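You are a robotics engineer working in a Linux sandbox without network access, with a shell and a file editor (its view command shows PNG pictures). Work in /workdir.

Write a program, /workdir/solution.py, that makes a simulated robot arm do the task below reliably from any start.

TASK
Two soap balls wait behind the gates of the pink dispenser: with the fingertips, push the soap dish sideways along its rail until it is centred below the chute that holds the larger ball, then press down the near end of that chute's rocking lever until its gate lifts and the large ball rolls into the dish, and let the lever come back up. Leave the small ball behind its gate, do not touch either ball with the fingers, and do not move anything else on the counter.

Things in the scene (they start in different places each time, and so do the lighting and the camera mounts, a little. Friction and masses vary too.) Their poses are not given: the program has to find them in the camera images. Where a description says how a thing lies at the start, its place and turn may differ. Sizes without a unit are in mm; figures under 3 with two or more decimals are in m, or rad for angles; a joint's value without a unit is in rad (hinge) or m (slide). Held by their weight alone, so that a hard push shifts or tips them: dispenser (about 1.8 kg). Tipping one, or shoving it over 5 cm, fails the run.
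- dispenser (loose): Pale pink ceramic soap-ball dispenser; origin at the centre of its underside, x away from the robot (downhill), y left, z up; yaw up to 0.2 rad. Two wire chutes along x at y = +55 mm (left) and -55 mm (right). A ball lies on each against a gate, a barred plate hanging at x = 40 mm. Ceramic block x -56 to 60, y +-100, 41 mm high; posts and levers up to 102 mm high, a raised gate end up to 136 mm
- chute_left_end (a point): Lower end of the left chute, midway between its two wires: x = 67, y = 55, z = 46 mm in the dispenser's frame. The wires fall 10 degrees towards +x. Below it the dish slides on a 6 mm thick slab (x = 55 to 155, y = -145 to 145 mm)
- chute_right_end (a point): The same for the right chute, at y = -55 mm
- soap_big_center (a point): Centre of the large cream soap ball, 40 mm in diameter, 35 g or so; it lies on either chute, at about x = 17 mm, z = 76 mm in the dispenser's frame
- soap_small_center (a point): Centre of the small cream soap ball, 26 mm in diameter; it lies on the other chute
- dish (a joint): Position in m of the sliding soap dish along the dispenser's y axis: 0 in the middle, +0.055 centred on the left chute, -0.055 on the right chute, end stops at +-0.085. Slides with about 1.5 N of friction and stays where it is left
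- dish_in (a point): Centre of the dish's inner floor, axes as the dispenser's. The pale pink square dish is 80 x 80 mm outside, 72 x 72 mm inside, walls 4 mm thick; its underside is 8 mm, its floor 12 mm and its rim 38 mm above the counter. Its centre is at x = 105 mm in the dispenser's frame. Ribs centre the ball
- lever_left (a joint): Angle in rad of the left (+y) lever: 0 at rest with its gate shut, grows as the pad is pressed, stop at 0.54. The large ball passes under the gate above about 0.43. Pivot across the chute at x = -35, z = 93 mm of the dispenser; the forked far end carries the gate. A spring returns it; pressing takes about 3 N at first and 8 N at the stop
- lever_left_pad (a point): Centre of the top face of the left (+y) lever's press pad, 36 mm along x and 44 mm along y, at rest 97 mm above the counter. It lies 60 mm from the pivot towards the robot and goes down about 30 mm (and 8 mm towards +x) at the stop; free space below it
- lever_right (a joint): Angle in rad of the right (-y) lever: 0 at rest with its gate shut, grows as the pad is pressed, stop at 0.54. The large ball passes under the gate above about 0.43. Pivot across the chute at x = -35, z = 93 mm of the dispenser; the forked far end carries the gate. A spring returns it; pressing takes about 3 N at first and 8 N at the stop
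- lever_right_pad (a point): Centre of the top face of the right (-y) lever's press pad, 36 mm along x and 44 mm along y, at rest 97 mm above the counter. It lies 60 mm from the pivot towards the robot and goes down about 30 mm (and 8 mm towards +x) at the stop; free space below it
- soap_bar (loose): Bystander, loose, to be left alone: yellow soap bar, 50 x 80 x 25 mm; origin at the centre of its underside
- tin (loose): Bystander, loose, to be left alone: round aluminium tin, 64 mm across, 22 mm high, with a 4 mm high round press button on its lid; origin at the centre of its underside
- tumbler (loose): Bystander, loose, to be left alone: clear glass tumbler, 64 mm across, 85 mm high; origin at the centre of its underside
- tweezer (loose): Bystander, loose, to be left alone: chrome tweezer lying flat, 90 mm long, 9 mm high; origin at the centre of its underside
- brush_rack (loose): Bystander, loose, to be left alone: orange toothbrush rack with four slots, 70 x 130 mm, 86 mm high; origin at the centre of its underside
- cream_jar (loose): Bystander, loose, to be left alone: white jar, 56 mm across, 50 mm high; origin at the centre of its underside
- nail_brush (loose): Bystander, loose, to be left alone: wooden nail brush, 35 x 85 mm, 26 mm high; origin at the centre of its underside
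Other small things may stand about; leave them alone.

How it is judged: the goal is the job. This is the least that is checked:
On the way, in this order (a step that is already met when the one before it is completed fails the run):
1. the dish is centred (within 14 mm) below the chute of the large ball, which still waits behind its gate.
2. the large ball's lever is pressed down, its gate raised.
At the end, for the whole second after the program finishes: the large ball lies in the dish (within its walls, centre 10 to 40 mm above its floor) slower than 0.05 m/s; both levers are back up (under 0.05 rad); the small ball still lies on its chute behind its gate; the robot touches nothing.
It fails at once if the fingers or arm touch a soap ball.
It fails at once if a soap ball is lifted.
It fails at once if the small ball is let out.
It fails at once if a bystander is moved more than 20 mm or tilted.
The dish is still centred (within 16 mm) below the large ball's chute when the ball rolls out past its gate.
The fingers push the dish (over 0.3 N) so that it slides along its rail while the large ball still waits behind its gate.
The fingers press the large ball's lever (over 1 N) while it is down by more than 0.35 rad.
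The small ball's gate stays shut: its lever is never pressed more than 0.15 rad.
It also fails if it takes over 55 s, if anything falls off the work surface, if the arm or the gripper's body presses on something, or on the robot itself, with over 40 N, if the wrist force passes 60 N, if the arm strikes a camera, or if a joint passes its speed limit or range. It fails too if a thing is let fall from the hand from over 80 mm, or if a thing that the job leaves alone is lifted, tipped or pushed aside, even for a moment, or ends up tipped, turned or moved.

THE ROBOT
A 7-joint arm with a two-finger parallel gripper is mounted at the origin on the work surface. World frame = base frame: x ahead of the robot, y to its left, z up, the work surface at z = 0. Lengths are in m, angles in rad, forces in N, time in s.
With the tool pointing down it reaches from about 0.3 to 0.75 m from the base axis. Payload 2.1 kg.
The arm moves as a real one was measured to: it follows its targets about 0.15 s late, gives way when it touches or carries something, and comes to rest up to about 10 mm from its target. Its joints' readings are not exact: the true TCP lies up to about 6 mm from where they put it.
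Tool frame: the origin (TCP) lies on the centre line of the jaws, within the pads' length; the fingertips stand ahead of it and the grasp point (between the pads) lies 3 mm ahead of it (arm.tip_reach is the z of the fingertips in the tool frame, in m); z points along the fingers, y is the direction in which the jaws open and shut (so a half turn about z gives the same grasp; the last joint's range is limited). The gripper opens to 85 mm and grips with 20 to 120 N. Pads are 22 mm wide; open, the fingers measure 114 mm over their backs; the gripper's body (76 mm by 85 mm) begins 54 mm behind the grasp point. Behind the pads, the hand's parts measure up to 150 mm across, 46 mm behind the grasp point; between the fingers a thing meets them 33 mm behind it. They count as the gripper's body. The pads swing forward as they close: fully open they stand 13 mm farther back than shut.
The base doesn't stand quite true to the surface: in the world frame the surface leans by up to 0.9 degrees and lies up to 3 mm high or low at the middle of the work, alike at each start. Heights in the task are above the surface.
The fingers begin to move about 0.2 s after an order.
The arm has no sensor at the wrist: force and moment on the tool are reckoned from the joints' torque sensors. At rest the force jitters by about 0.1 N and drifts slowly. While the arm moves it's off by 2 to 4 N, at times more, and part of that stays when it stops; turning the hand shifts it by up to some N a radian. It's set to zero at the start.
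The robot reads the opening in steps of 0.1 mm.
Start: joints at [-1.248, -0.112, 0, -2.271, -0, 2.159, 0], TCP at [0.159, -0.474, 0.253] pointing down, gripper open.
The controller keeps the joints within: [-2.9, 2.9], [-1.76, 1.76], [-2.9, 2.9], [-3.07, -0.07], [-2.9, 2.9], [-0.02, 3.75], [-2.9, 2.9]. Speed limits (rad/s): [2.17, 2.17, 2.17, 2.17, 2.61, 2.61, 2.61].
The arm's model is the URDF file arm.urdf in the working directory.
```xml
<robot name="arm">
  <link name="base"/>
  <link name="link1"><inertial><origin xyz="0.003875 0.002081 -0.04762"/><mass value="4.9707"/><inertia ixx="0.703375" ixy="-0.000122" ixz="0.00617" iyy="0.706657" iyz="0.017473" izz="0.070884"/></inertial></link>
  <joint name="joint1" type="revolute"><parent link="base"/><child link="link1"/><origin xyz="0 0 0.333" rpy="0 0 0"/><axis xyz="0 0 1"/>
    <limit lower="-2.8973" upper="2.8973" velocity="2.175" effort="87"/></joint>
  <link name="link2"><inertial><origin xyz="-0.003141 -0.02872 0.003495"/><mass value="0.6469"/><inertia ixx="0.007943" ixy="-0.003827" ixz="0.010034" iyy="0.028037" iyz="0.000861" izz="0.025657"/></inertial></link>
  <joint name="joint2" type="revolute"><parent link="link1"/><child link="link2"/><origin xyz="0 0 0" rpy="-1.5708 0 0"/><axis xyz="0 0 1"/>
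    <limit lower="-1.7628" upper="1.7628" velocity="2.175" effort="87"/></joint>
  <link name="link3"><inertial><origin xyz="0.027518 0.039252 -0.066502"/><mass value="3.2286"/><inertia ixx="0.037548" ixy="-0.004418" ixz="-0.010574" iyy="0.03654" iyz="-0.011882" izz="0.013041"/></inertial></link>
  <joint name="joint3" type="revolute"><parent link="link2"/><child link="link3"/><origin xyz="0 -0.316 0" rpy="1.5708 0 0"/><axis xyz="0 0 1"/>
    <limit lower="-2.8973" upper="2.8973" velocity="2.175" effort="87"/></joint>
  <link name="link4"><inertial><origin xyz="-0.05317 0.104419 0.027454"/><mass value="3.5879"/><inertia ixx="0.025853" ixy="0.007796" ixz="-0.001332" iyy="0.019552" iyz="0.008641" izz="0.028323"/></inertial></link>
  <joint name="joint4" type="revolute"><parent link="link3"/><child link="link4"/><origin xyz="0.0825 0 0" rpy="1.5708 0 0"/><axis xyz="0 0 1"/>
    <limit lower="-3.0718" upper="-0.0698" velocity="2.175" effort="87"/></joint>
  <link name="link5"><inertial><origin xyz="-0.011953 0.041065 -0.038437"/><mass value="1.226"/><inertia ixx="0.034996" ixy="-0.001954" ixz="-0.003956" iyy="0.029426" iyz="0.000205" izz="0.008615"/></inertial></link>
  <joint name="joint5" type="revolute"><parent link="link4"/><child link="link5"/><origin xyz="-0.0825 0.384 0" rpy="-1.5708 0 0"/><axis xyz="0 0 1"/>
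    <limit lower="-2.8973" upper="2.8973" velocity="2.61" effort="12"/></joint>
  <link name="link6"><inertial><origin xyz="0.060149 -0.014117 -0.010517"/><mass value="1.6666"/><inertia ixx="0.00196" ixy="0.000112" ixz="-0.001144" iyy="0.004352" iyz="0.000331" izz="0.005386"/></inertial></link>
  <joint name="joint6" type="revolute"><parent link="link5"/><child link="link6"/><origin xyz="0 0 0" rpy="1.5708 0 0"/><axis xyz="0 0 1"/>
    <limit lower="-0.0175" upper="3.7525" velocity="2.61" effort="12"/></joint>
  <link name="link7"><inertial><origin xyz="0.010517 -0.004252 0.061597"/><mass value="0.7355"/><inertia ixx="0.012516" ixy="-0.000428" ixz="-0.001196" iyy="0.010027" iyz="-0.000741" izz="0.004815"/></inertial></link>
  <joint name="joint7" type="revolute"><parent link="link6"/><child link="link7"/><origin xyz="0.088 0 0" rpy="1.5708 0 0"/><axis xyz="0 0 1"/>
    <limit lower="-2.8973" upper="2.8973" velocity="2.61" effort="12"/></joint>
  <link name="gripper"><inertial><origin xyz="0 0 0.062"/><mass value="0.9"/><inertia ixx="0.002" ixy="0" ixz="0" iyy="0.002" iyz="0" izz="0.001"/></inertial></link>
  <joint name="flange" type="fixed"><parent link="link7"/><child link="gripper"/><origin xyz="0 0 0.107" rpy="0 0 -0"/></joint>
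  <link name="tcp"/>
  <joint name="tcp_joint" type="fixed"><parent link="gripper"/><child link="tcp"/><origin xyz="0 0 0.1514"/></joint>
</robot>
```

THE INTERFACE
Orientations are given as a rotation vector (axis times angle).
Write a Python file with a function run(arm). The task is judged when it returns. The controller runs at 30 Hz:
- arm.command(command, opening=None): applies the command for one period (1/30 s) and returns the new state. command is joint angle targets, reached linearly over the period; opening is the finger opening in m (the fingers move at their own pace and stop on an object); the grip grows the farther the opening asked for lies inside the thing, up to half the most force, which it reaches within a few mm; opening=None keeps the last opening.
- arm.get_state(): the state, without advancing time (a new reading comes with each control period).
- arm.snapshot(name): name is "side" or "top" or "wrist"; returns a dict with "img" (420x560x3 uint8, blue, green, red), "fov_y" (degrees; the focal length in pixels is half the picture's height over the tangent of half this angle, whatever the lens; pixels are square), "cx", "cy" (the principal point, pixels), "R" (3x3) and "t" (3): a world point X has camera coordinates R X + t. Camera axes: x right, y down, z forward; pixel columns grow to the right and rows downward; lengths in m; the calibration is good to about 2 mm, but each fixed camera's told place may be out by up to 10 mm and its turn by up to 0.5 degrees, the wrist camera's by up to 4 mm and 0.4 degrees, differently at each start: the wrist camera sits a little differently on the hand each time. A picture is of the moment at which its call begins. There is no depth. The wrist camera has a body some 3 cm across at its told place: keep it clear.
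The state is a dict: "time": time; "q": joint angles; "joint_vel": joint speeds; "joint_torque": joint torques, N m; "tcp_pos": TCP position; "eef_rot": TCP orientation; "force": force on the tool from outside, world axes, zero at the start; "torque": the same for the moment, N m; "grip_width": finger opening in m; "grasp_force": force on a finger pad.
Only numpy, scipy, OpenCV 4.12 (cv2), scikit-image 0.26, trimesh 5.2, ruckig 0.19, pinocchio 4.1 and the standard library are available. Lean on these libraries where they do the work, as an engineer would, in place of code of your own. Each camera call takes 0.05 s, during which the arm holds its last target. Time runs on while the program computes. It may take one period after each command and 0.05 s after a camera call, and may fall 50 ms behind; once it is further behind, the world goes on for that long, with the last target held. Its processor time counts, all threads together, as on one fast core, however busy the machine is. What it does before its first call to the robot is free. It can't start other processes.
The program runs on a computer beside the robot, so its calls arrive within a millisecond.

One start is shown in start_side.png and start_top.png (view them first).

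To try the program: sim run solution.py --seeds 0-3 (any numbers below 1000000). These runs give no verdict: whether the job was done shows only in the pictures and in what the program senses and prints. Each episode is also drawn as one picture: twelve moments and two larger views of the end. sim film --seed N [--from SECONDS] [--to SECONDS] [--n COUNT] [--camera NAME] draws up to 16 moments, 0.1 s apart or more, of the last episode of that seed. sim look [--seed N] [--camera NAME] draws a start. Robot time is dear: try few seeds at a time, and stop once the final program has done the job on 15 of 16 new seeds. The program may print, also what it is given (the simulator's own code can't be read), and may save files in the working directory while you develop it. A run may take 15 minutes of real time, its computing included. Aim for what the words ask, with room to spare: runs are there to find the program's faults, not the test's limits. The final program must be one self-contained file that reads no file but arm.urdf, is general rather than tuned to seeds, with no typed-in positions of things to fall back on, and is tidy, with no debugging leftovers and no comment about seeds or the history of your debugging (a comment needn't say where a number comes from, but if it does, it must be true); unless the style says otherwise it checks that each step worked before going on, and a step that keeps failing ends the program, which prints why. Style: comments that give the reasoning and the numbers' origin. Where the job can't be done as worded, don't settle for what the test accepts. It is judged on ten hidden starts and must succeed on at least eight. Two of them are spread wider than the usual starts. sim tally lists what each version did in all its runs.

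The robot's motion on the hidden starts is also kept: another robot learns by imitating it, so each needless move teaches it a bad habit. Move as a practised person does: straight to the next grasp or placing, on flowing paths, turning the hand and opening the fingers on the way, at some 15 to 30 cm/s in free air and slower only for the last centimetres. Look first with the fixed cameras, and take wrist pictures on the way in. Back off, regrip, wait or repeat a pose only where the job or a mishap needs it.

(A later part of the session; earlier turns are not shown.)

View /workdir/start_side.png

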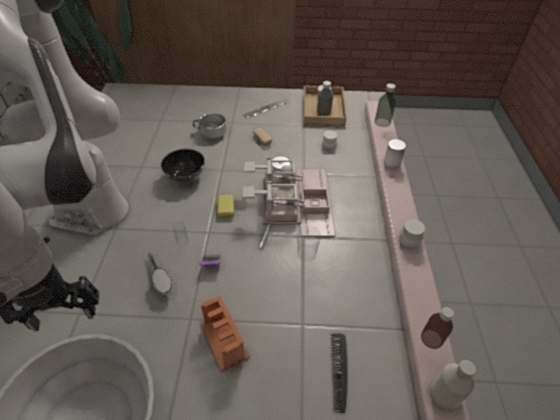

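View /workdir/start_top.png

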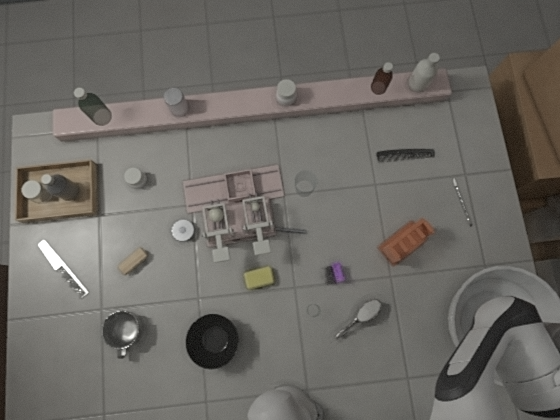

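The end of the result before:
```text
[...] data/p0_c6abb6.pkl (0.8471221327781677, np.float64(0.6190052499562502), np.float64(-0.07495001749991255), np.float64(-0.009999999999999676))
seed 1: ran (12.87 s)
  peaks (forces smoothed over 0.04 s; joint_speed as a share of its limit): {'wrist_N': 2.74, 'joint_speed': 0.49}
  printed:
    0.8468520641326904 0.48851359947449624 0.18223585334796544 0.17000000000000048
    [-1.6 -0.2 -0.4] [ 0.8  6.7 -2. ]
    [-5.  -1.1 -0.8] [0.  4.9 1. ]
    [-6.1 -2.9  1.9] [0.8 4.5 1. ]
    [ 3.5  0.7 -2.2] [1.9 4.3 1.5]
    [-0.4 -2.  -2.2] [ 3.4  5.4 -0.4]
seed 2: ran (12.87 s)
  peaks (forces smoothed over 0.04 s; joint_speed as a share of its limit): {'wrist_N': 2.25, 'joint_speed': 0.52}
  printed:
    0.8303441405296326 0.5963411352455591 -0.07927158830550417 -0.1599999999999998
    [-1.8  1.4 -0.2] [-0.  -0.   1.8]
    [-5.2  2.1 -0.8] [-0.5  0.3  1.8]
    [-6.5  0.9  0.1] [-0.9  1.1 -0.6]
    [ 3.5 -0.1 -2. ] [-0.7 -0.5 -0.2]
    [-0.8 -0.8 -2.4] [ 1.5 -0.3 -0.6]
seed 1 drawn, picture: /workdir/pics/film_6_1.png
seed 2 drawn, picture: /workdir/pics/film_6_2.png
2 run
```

```bash
cd /workdir; ls data; python3 -c "
import pickle,glob,cv2
for k,f in enumerate(sorted(glob.glob('data/p1*'))):
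    d=pickle.load(open(f,'rb'));I=[p[1]['img'] for p in d['pics']];print(len(I))
    cv2.imwrite(f'/tmp/z{k}.png',cv2.vconcat([cv2.hconcat(I[i:i+3]) for i in range(0,9,3)]))"
```

View /tmp/z0.png

View /tmp/z1.png

View /workdir/pics/film_6_2.png

```text
p0_694a0c.pkl
p0_6e3175.pkl
p0_87c119.pkl
p0_c6abb6.pkl
p1_6e3175.pkl
p1_87c119.pkl
9
9
```

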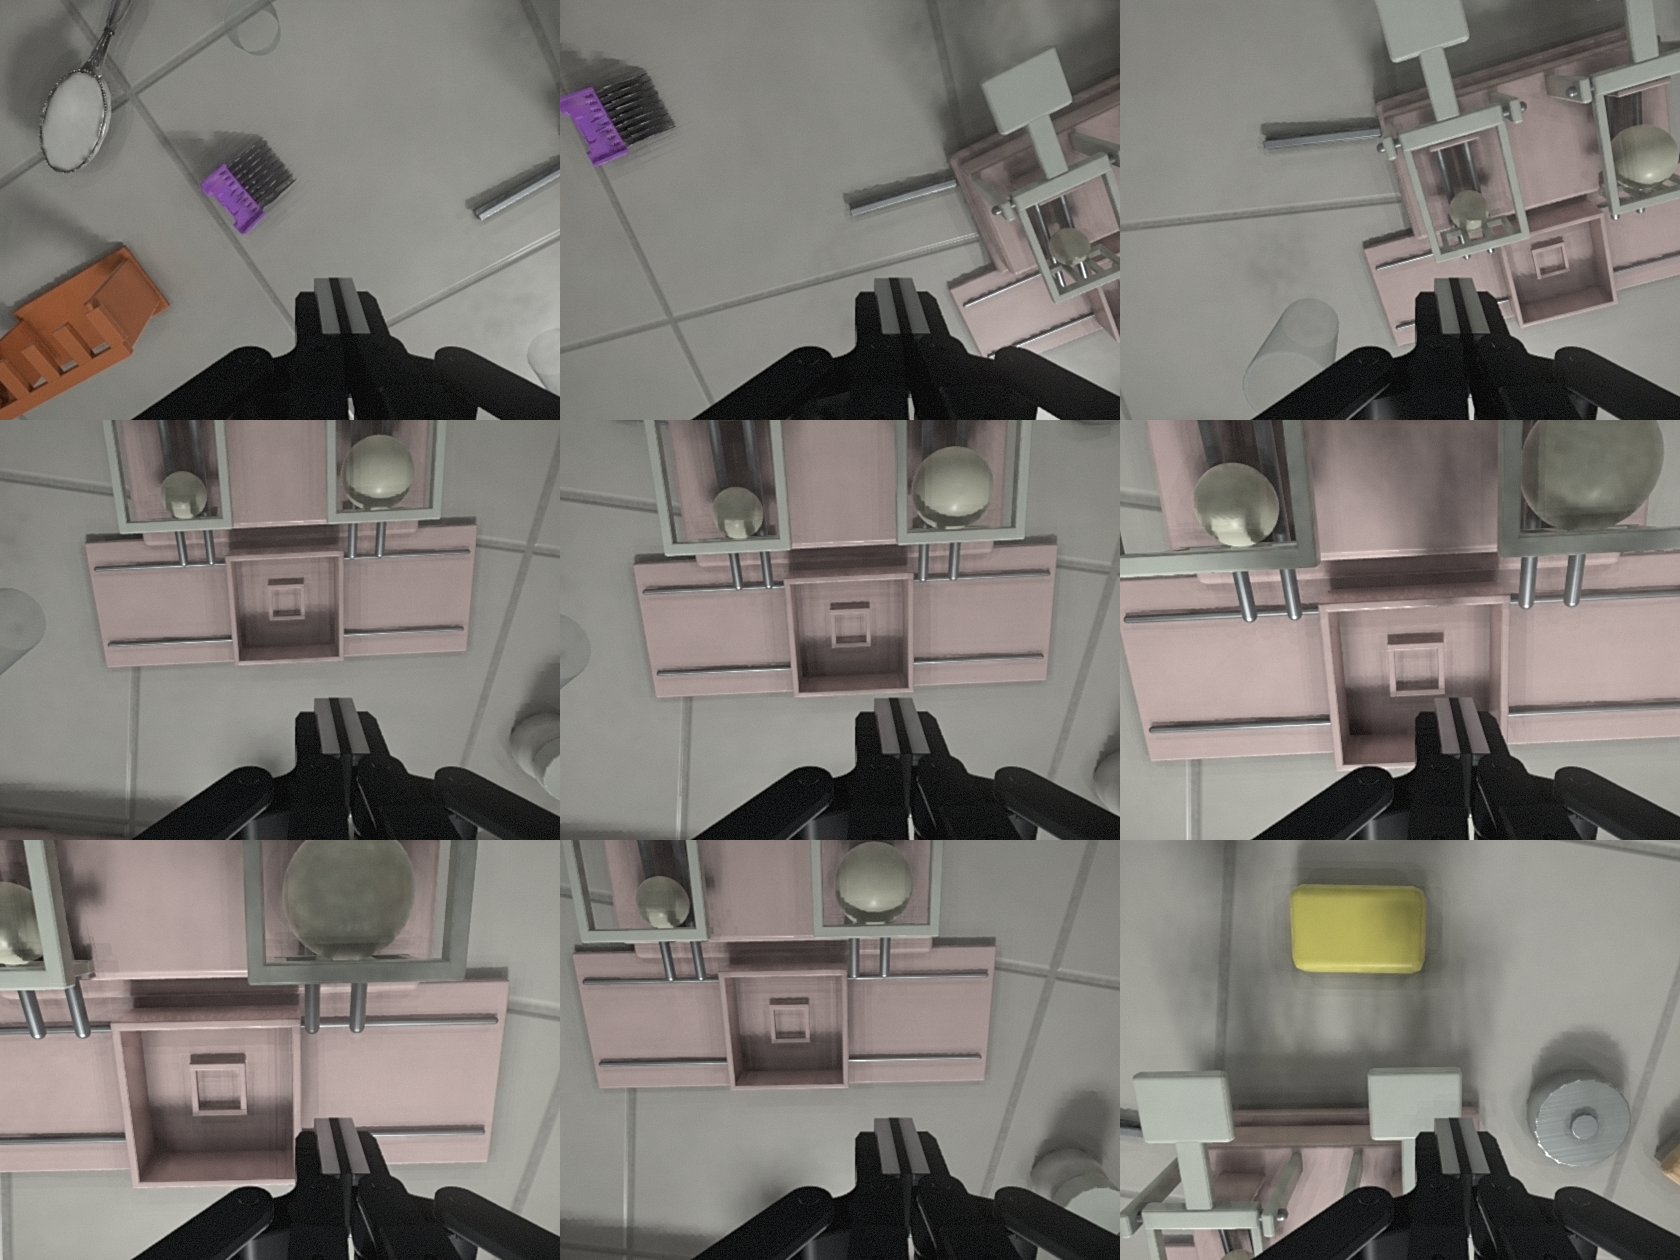

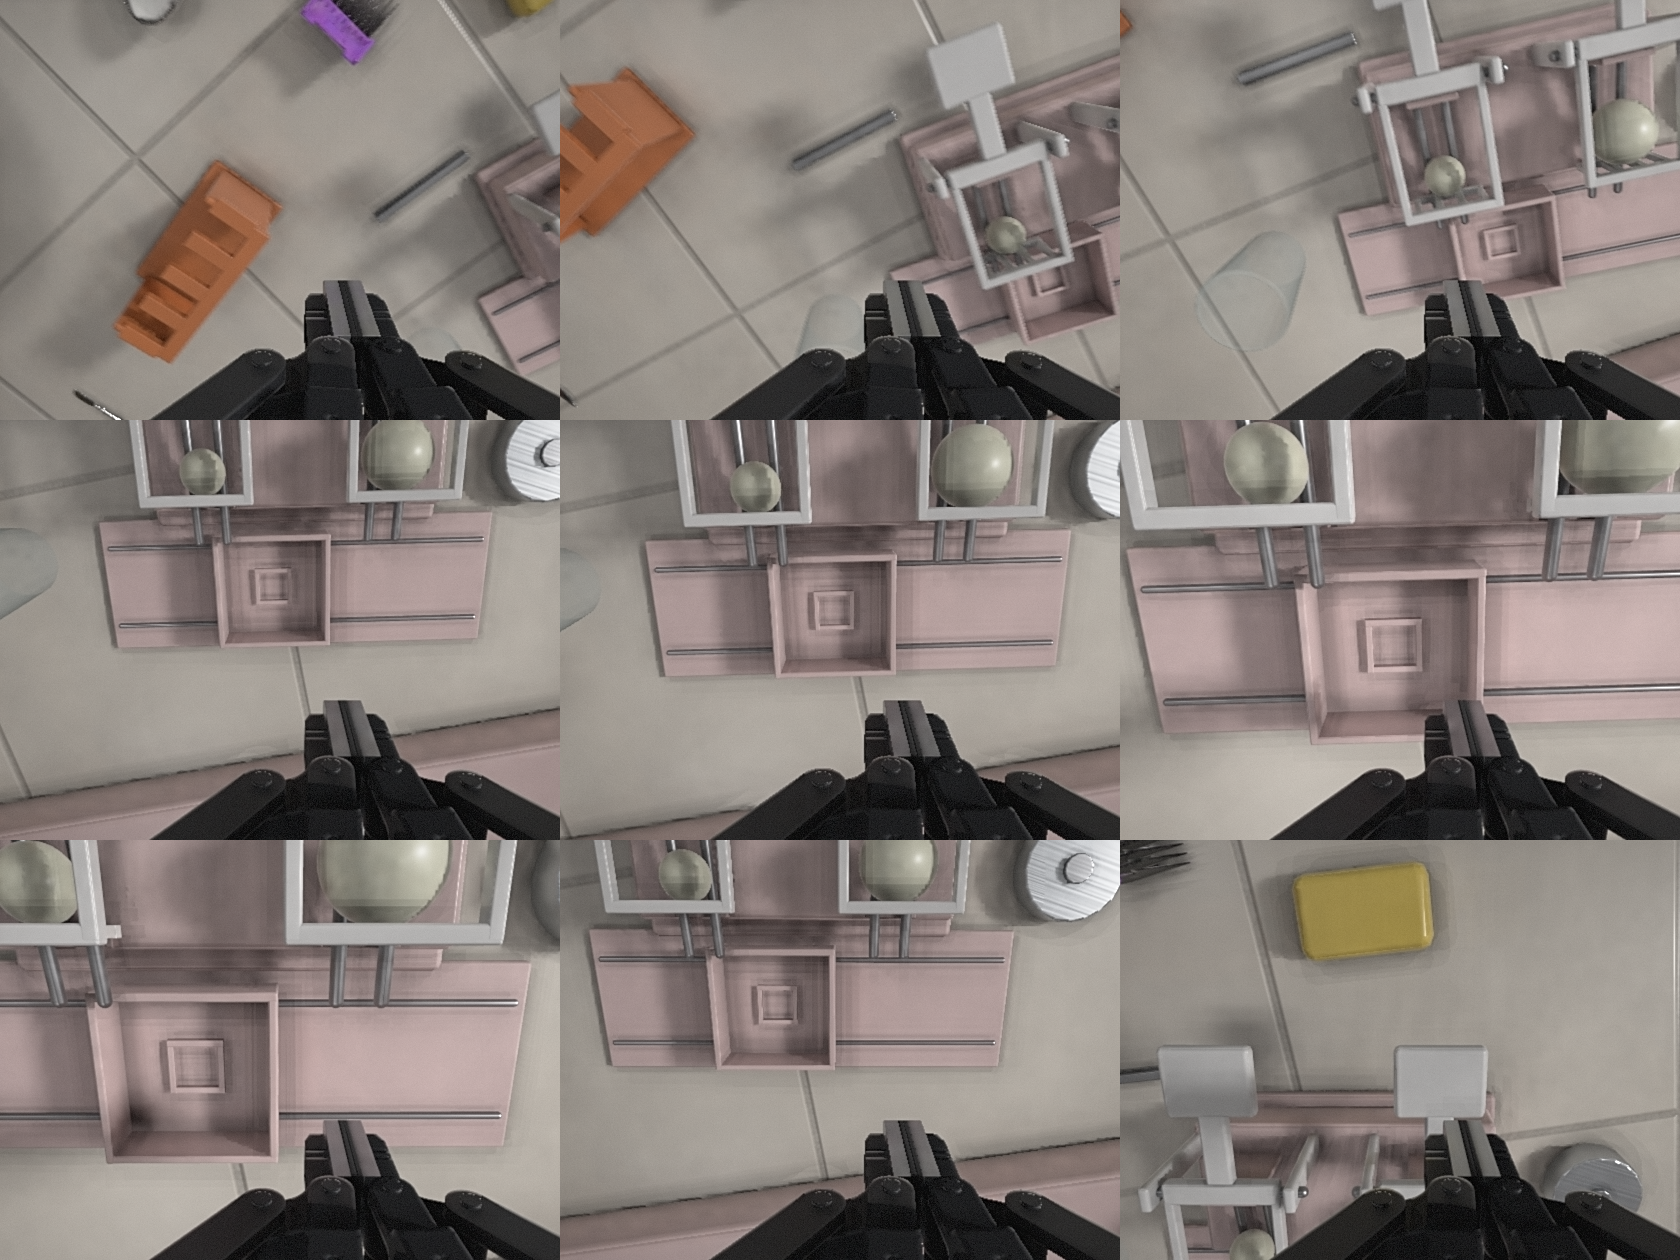

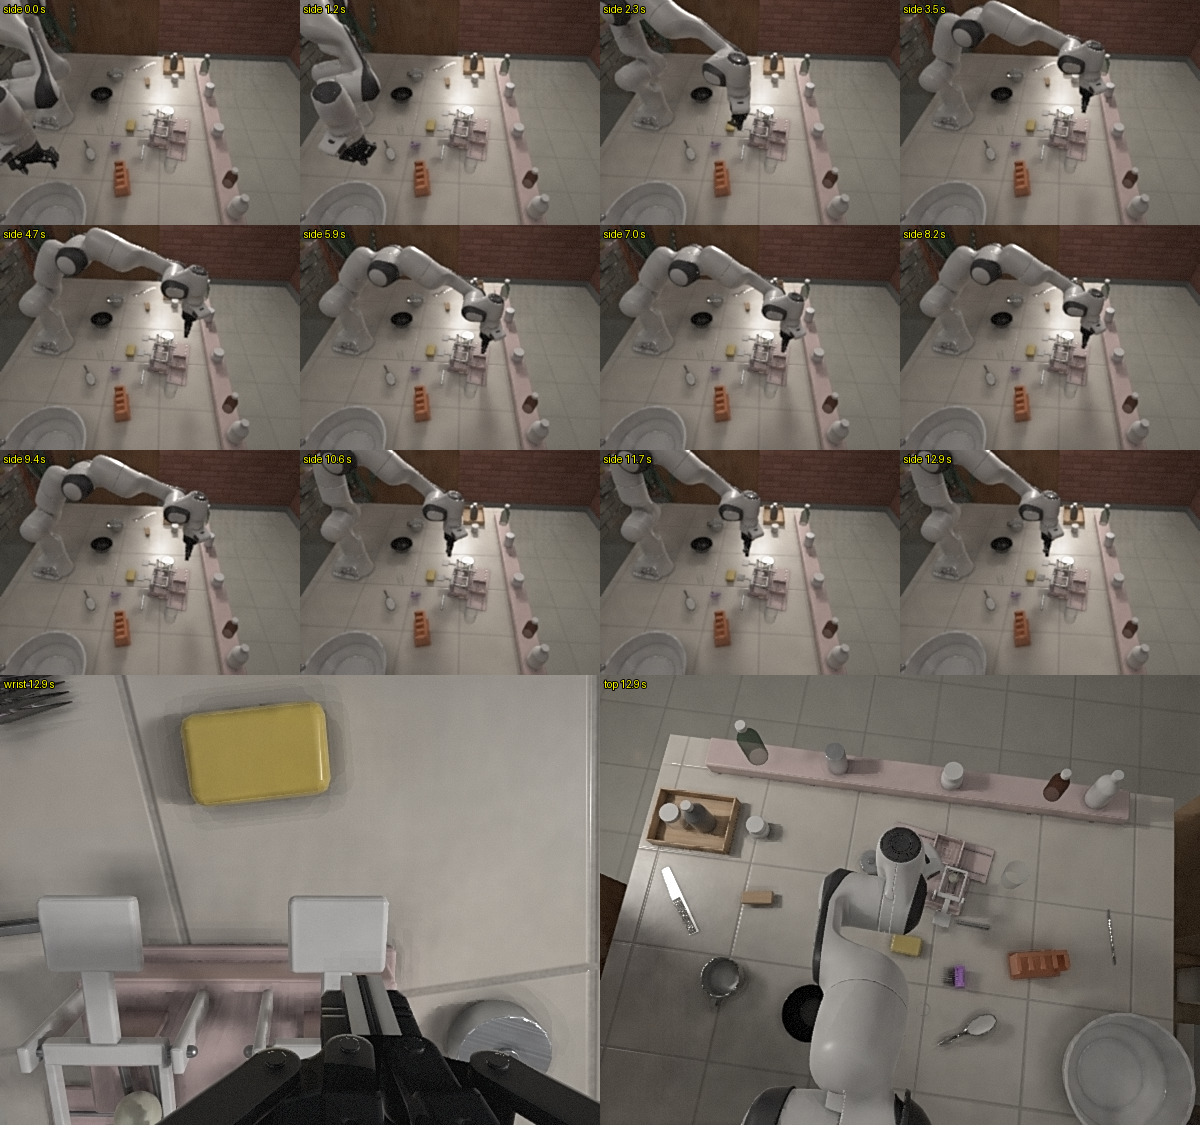

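```bash
cd /workdir; cat > dev/meas.py <<'E'
import pickle,glob,cv2,numpy as np,sys
from scipy.spatial.transform import Rotation as Rot
from scipy.optimize import least_squares
def K(s):
    f=210/np.tan(np.radians(s['fov_y'])/2);return np.array([[f,0,s['cx']],[0,f,s['cy']],[0,0,1]])
d=pickle.load(open('data/p1_87c119.pkl','rb'))
for st,s in d['pics'][:4]:
    R=Rot.from_rotvec(st['eef_rot']).as_matrix();print(R.T@(-s['R'].T@s['t']-st['tcp_pos']), np.round(R.T@s['R'].T,3).tolist())
ims=[cv2.resize(d['pics'][i][1]['img'],None,fx=3,fy=3,interpolation=cv2.INTER_CUBIC) for i in (3,2,8)]
cv2.imwrite('/tmp/a.png',ims[0]);cv2.imwrite('/tmp/b.png',ims[1]);cv2.imwrite('/tmp/c.png',ims[2])
import matplotlib
E
python3 dev/meas.py; python3 -c "
import pickle,numpy as np
np.set_printoptions(precision=1,suppress=True,linewidth=200)
d=pickle.load(open('/workdir/data/p1_6e3175.pkl','rb'));L=d['log']
for i in range(4,len(L),6):print(round(L[i][2]['time'],2),L[i][0][:3]*1000,(L[i][2]['tcp_pos']-L[i-4][0][:3])*1000,(L[i][2]['q']-L[i-4][1])*1000,L[i][2]['force'])"
```

View /tmp/a.png

View /tmp/b.png

```text
[-0.07936314  0.01830771 -0.12024591] [[-0.0, 0.951, 0.31], [-1.0, -0.0, -0.0], [-0.0, -0.31, 0.951]]
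[-0.07935924  0.01830867 -0.12024042] [[-0.0, 0.951, 0.31], [-1.0, -0.0, -0.0], [-0.0, -0.31, 0.951]]
[-0.07936267  0.01828608 -0.12024125] [[-0.0, 0.951, 0.31], [-1.0, -0.0, -0.0], [-0.0, -0.31, 0.951]]
[-0.0793566   0.01830398 -0.12025109] [[-0.0, 0.951, 0.31], [-1.0, -0.0, -0.0], [-0.0, -0.31, 0.951]]
0.32 [ 158.9 -473.1  253.1] [-0. -0. -0.] [-0.   0.4 -0.   0.6  0.  -0.8  0. ] [-0.   0.1  0.1]
0.52 [ 162.7 -467.1  252.8] [-1.  -1.2 -0.5] [-2.8  4.2  0.1  3.8 -0.  -1.5  0.4] [-0.8 -0.   0.6]
0.72 [ 172.8 -451.6  252.1] [-0.6 -4.5 -3.2] [-6.6 21.5  2.4 17.3  0.  -4.8  2.1] [-1.1 -0.9 -0.8]
0.92 [ 190.7 -424.1  250.7] [ 0.9 -7.2 -4.8] [-10.1  37.8   6.6  31.9   0.  -10.9   4.4] [-0.7  1.3  0.6]
1.12 [ 216.8 -384.   248.7] [ 1.6 -7.9 -4.1] [-15.4  43.8  11.7  39.5   0.  -18.    3.4] [ 0.9 -0.1 -0.6]
1.32 [ 250.5 -332.2  246.2] [ 1.8 -7.6 -3.6] [-22.3  46.9  18.1  42.3   0.  -22.9  -0.9] [0.1 0.5 1.6]
1.52 [ 290.5 -270.6  243.2] [ 1.6 -6.7 -3.1] [-29.8  45.9  25.7  40.2   0.  -24.6  -0.1] [ 1.1 -0.   0.3]
1.72 [ 334.9 -202.2  239.8] [-0.2 -5.  -2. ] [-36.8  35.6  32.1  32.2  -0.  -27.1   0.4] [ 0.8  0.8 -0.2]
1.92 [ 381.6 -130.4  236.3] [-3.7 -3.1 -0. ] [-40.   14.3  34.8  18.8  -0.  -32.2   1.2] [2.  0.5 0.5]
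2.17 [428.1 -58.9 232.8] [-1.3 16.1  3.2] [  8.  -20.5  35.1  -8.8   0.  -13.1  17.4] [ 2.   6.4 -1.3]
2.37 [471.9   8.5 229.5] [-14.   -3.8   4.8] [-42.6 -53.5  35.  -40.5   0.   -6.6   0.6] [ 1.   1.9 -0.8]
2.62 [511.   68.6 226.5] [-6.3 10.7  4. ] [-10.4 -27.5  34.9 -21.4   0.    3.1  12.2] [ 2.9  6.1 -0.4]
2.82 [543.5 118.6 224. ] [-11.8  -3.5   2.6] [-34.4 -45.6  31.8 -51.4   0.   18.4  27.2] [ 1.3  3.5 -0.7]
3.07 [568.2 156.7 222.2] [-5.2  4.2  0.4] [-19.9 -28.8  29.  -44.2  -0.   43.1  34.7] [1.  5.1 0.8]
3.27 [584.7 182.1 220.9] [-6.1 -1.5  0.7] [-25.7 -37.5  25.8 -57.8   0.   50.8  30.1] [1.1 4.2 0.1]
3.47 [593.7 195.8 220.2] [-5.   1.   0.3] [-20.1 -30.5  23.8 -49.7   0.   46.3  28. ] [1.1 5.2 0.9]
3.67 [596.7 200.5 220. ] [-2.9  0.3 -0.9] [-18.7 -20.8  20.3 -38.2   0.   39.2  21.3] [ 1.9  5.7 -0.7]
3.87 [596.9 200.8 220. ] [-1.6  0.1 -0.7] [-18.  -15.7  18.9 -29.4   0.   32.1  16.6] [ 1.   6.6 -2.1]
4.07 [596.9 200.8 220. ] [-1.5 -0.2 -0.3] [-18.  -15.2  18.3 -27.3   0.   29.1  14.5] [ 0.9  6.7 -1.8]
4.27 [596.9 200.8 220. ] [-1.6 -0.2 -0.3] [-17.9 -15.2  18.2 -27.3   0.   28.8  14.2] [ 0.9  6.6 -2. ]
4.47 [596.9 200.8 220. ] [-1.6 -0.2 -0.4] [-17.9 -15.2  18.3 -27.3   0.   28.8  14.2] [ 0.8  6.7 -2. ]
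4.72 [597.1 200.9 215.7] [-1.6 -0.2 -0.2] [-17.9 -15.3  18.2 -27.1   0.   28.4  14.2] [ 0.7  6.8 -1.8]
4.92 [598.  201.  194.8] [-3.  -0.6  2.8] [-17.8 -16.6  18.2 -18.6   0.    9.1  14.3] [1.1 5.7 0.8]
5.12 [599.4 201.3 160. ] [-6.8 -1.9  4.6] [-17.6 -13.3  17.8  -2.7   0.  -30.3  14.3] [1.8 6.2 2.5]
5.37 [600.8 201.5 125.2] [-6.3 -1.7 -0.1] [-17.2  -2.3  17.3   2.4   0.  -30.9  14. ] [1.4 5.7 1.8]
5.57 [601.7 201.7 104.3] [-7.  -1.7  2.1] [-16.9  -8.   17.   -0.1   0.  -34.1  13.9] [1.9 5.3 0.5]
5.77 [601.9 201.7 100. ] [-6.1 -1.4 -1.3] [-16.7  -1.2  16.7   0.3   0.  -25.8  13.7] [0.8 4.6 0.6]
5.97 [601.9 201.7 100. ] [-5.1 -1.1 -0.8] [-16.7  -1.3  16.7   0.6   0.  -22.4  13.7] [0.1 4.9 0.9]
6.17 [601.9 201.7 100. ] [-5.  -1.1 -0.8] [-16.7  -1.3  16.7   0.6   0.  -22.1  13.7] [0.  4.7 0.9]
6.37 [601.9 201.7 100. ] [-5.  -1.1 -0.8] [-16.7  -1.3  16.7   0.6   0.  -22.   13.7] [-0.1  4.7  0.9]
6.62 [601.7 202.4 100. ] [-5.  -1.1 -0.8] [-16.7  -1.3  16.7   0.6   0.  -22.   13.7] [-0.   4.8  1. ]
6.82 [600.4 210.  100. ] [-5.1 -1.9 -0.8] [-17.9  -2.2  16.7  -0.9   0.  -21.3  10. ] [0.8 4.7 0.6]
7.02 [598.1 223.9 100. ] [-5.6 -2.9 -0. ] [-19.   -6.6  16.7  -6.5   0.  -18.3  -6. ] [3.  3.9 0.4]
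7.22 [595.9 236.3 100. ] [-6.6 -2.3  1.6] [-17.3 -13.6  16.7 -14.1   0.  -13.6 -16.5] [1.3 4.  0.1]
7.42 [595.1 241.  100. ] [-7.3 -1.7  2.5] [-15.7 -17.5  16.7 -18.9   0.   -9.9 -16.7] [0.4 4.  0.6]
7.62 [595.1 241.1 100. ] [-6.7 -2.2  2. ] [-16.3 -15.7  16.2 -17.7  -0.   -9.  -16.4] [-0.   4.6  0.3]
7.82 [595.1 241.1 100. ] [-6.1 -2.9  1.9] [-16.3 -15.1  14.9 -16.9   0.   -9.  -16.4] [0.7 4.6 1. ]
8.02 [595.1 241.1 100. ] [-6.1 -2.9  1.9] [-16.3 -15.1  14.9 -16.8   0.   -9.  -16.4] [0.8 4.5 1. ]
8.27 [595.1 241.1 100.3] [-6.1 -2.9  1.9] [-16.3 -15.1  14.9 -16.8   0.   -9.  -16.4] [0.7 4.5 0.9]
8.47 [594.5 241.  112.2] [-5.2 -2.5  0.7] [-16.3 -11.6  14.9 -15.    0.   -5.5 -16.4] [0.  4.6 0.5]
8.67 [592.9 240.7 143.8] [ 3.3  0.7 -8. ] [-16.5  16.3  14.9   0.2   0.   26.3 -16.7] [ 0.5  4.8 -1.3]
8.87 [591.2 240.4 179. ] [ 7.8  2.5 -8.1] [-16.3  22.9  14.9   8.1   0.   33.9 -16.9] [0.6 5.5 0.5]
9.07 [590.3 240.3 198.1] [ 5.5  1.6 -1.2] [-16.1   5.3  14.9  -0.3  -0.   25.5 -16.6] [2.3 4.8 0.4]
9.32 [590.  240.3 200. ] [ 2.5  0.3 -1. ] [-16.1  -1.1  14.9  -8.1   0.   21.6 -16.5] [ 1.7  5.3 -0.2]
9.52 [581.5 239.4 198.7] [ 3.1  0.3 -1.4] [-16.4   2.5  14.9  -3.1   0.   17.6 -16.8] [2.2 5.2 0.8]
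9.72 [553.7 236.7 194.7] [ 8.5  2.  -5.2] [-17.4  33.3  14.9  36.1   0.   -6.5 -18. ] [3.1 6.3 1.5]
9.92 [509.  232.4 188.1] [10.3  3.2 -6.4] [-17.4  60.8  14.9  78.2   0.  -54.5 -18.8] [ 1.8  5.6 -0.6]
10.12 [458.5 227.5 180.7] [10.5  4.  -4.9] [-17.   67.2  14.9  89.5   0.  -73.4 -19.2] [2.5 5.7 0.4]
10.32 [416.  223.3 174.5] [ 7.5  2.9 -5. ] [-16.7  61.1  14.9  75.6   0.  -69.  -19.5] [ 1.9  5.5 -0.1]
10.52 [391.6 221.  170.9] [ 3.5  0.8 -4.4] [-16.7  45.5  14.9  52.6  -0.  -55.7 -19. ] [2.4 6.6 0.2]
10.72 [385.6 220.4 170. ] [ 0.2 -1.2 -3.1] [-16.8  26.5  14.9  30.3   0.  -41.5 -17.6] [ 1.9  4.9 -0.6]
10.92 [385.6 220.4 170. ] [-0.8 -2.2 -2.3] [-17.3  16.4  14.8  19.2   0.  -32.4 -16.9] [ 3.4  5.3 -0.3]
11.12 [385.6 220.4 170. ] [-0.4 -2.  -2.2] [-17.3  16.4  14.6  19.1  -0.  -30.7 -16.7] [ 3.5  5.5 -0.5]
11.32 [385.6 220.4 170. ] [-0.4 -2.  -2.2] [-17.3  16.4  14.6  19.1   0.  -30.6 -16.7] [ 3.5  5.4 -0.4]
Traceback (most recent call last):
  File "/workdir/dev/meas.py", line 11, in <module>
    import matplotlib
ModuleNotFoundError: No module named 'matplotlib'
```

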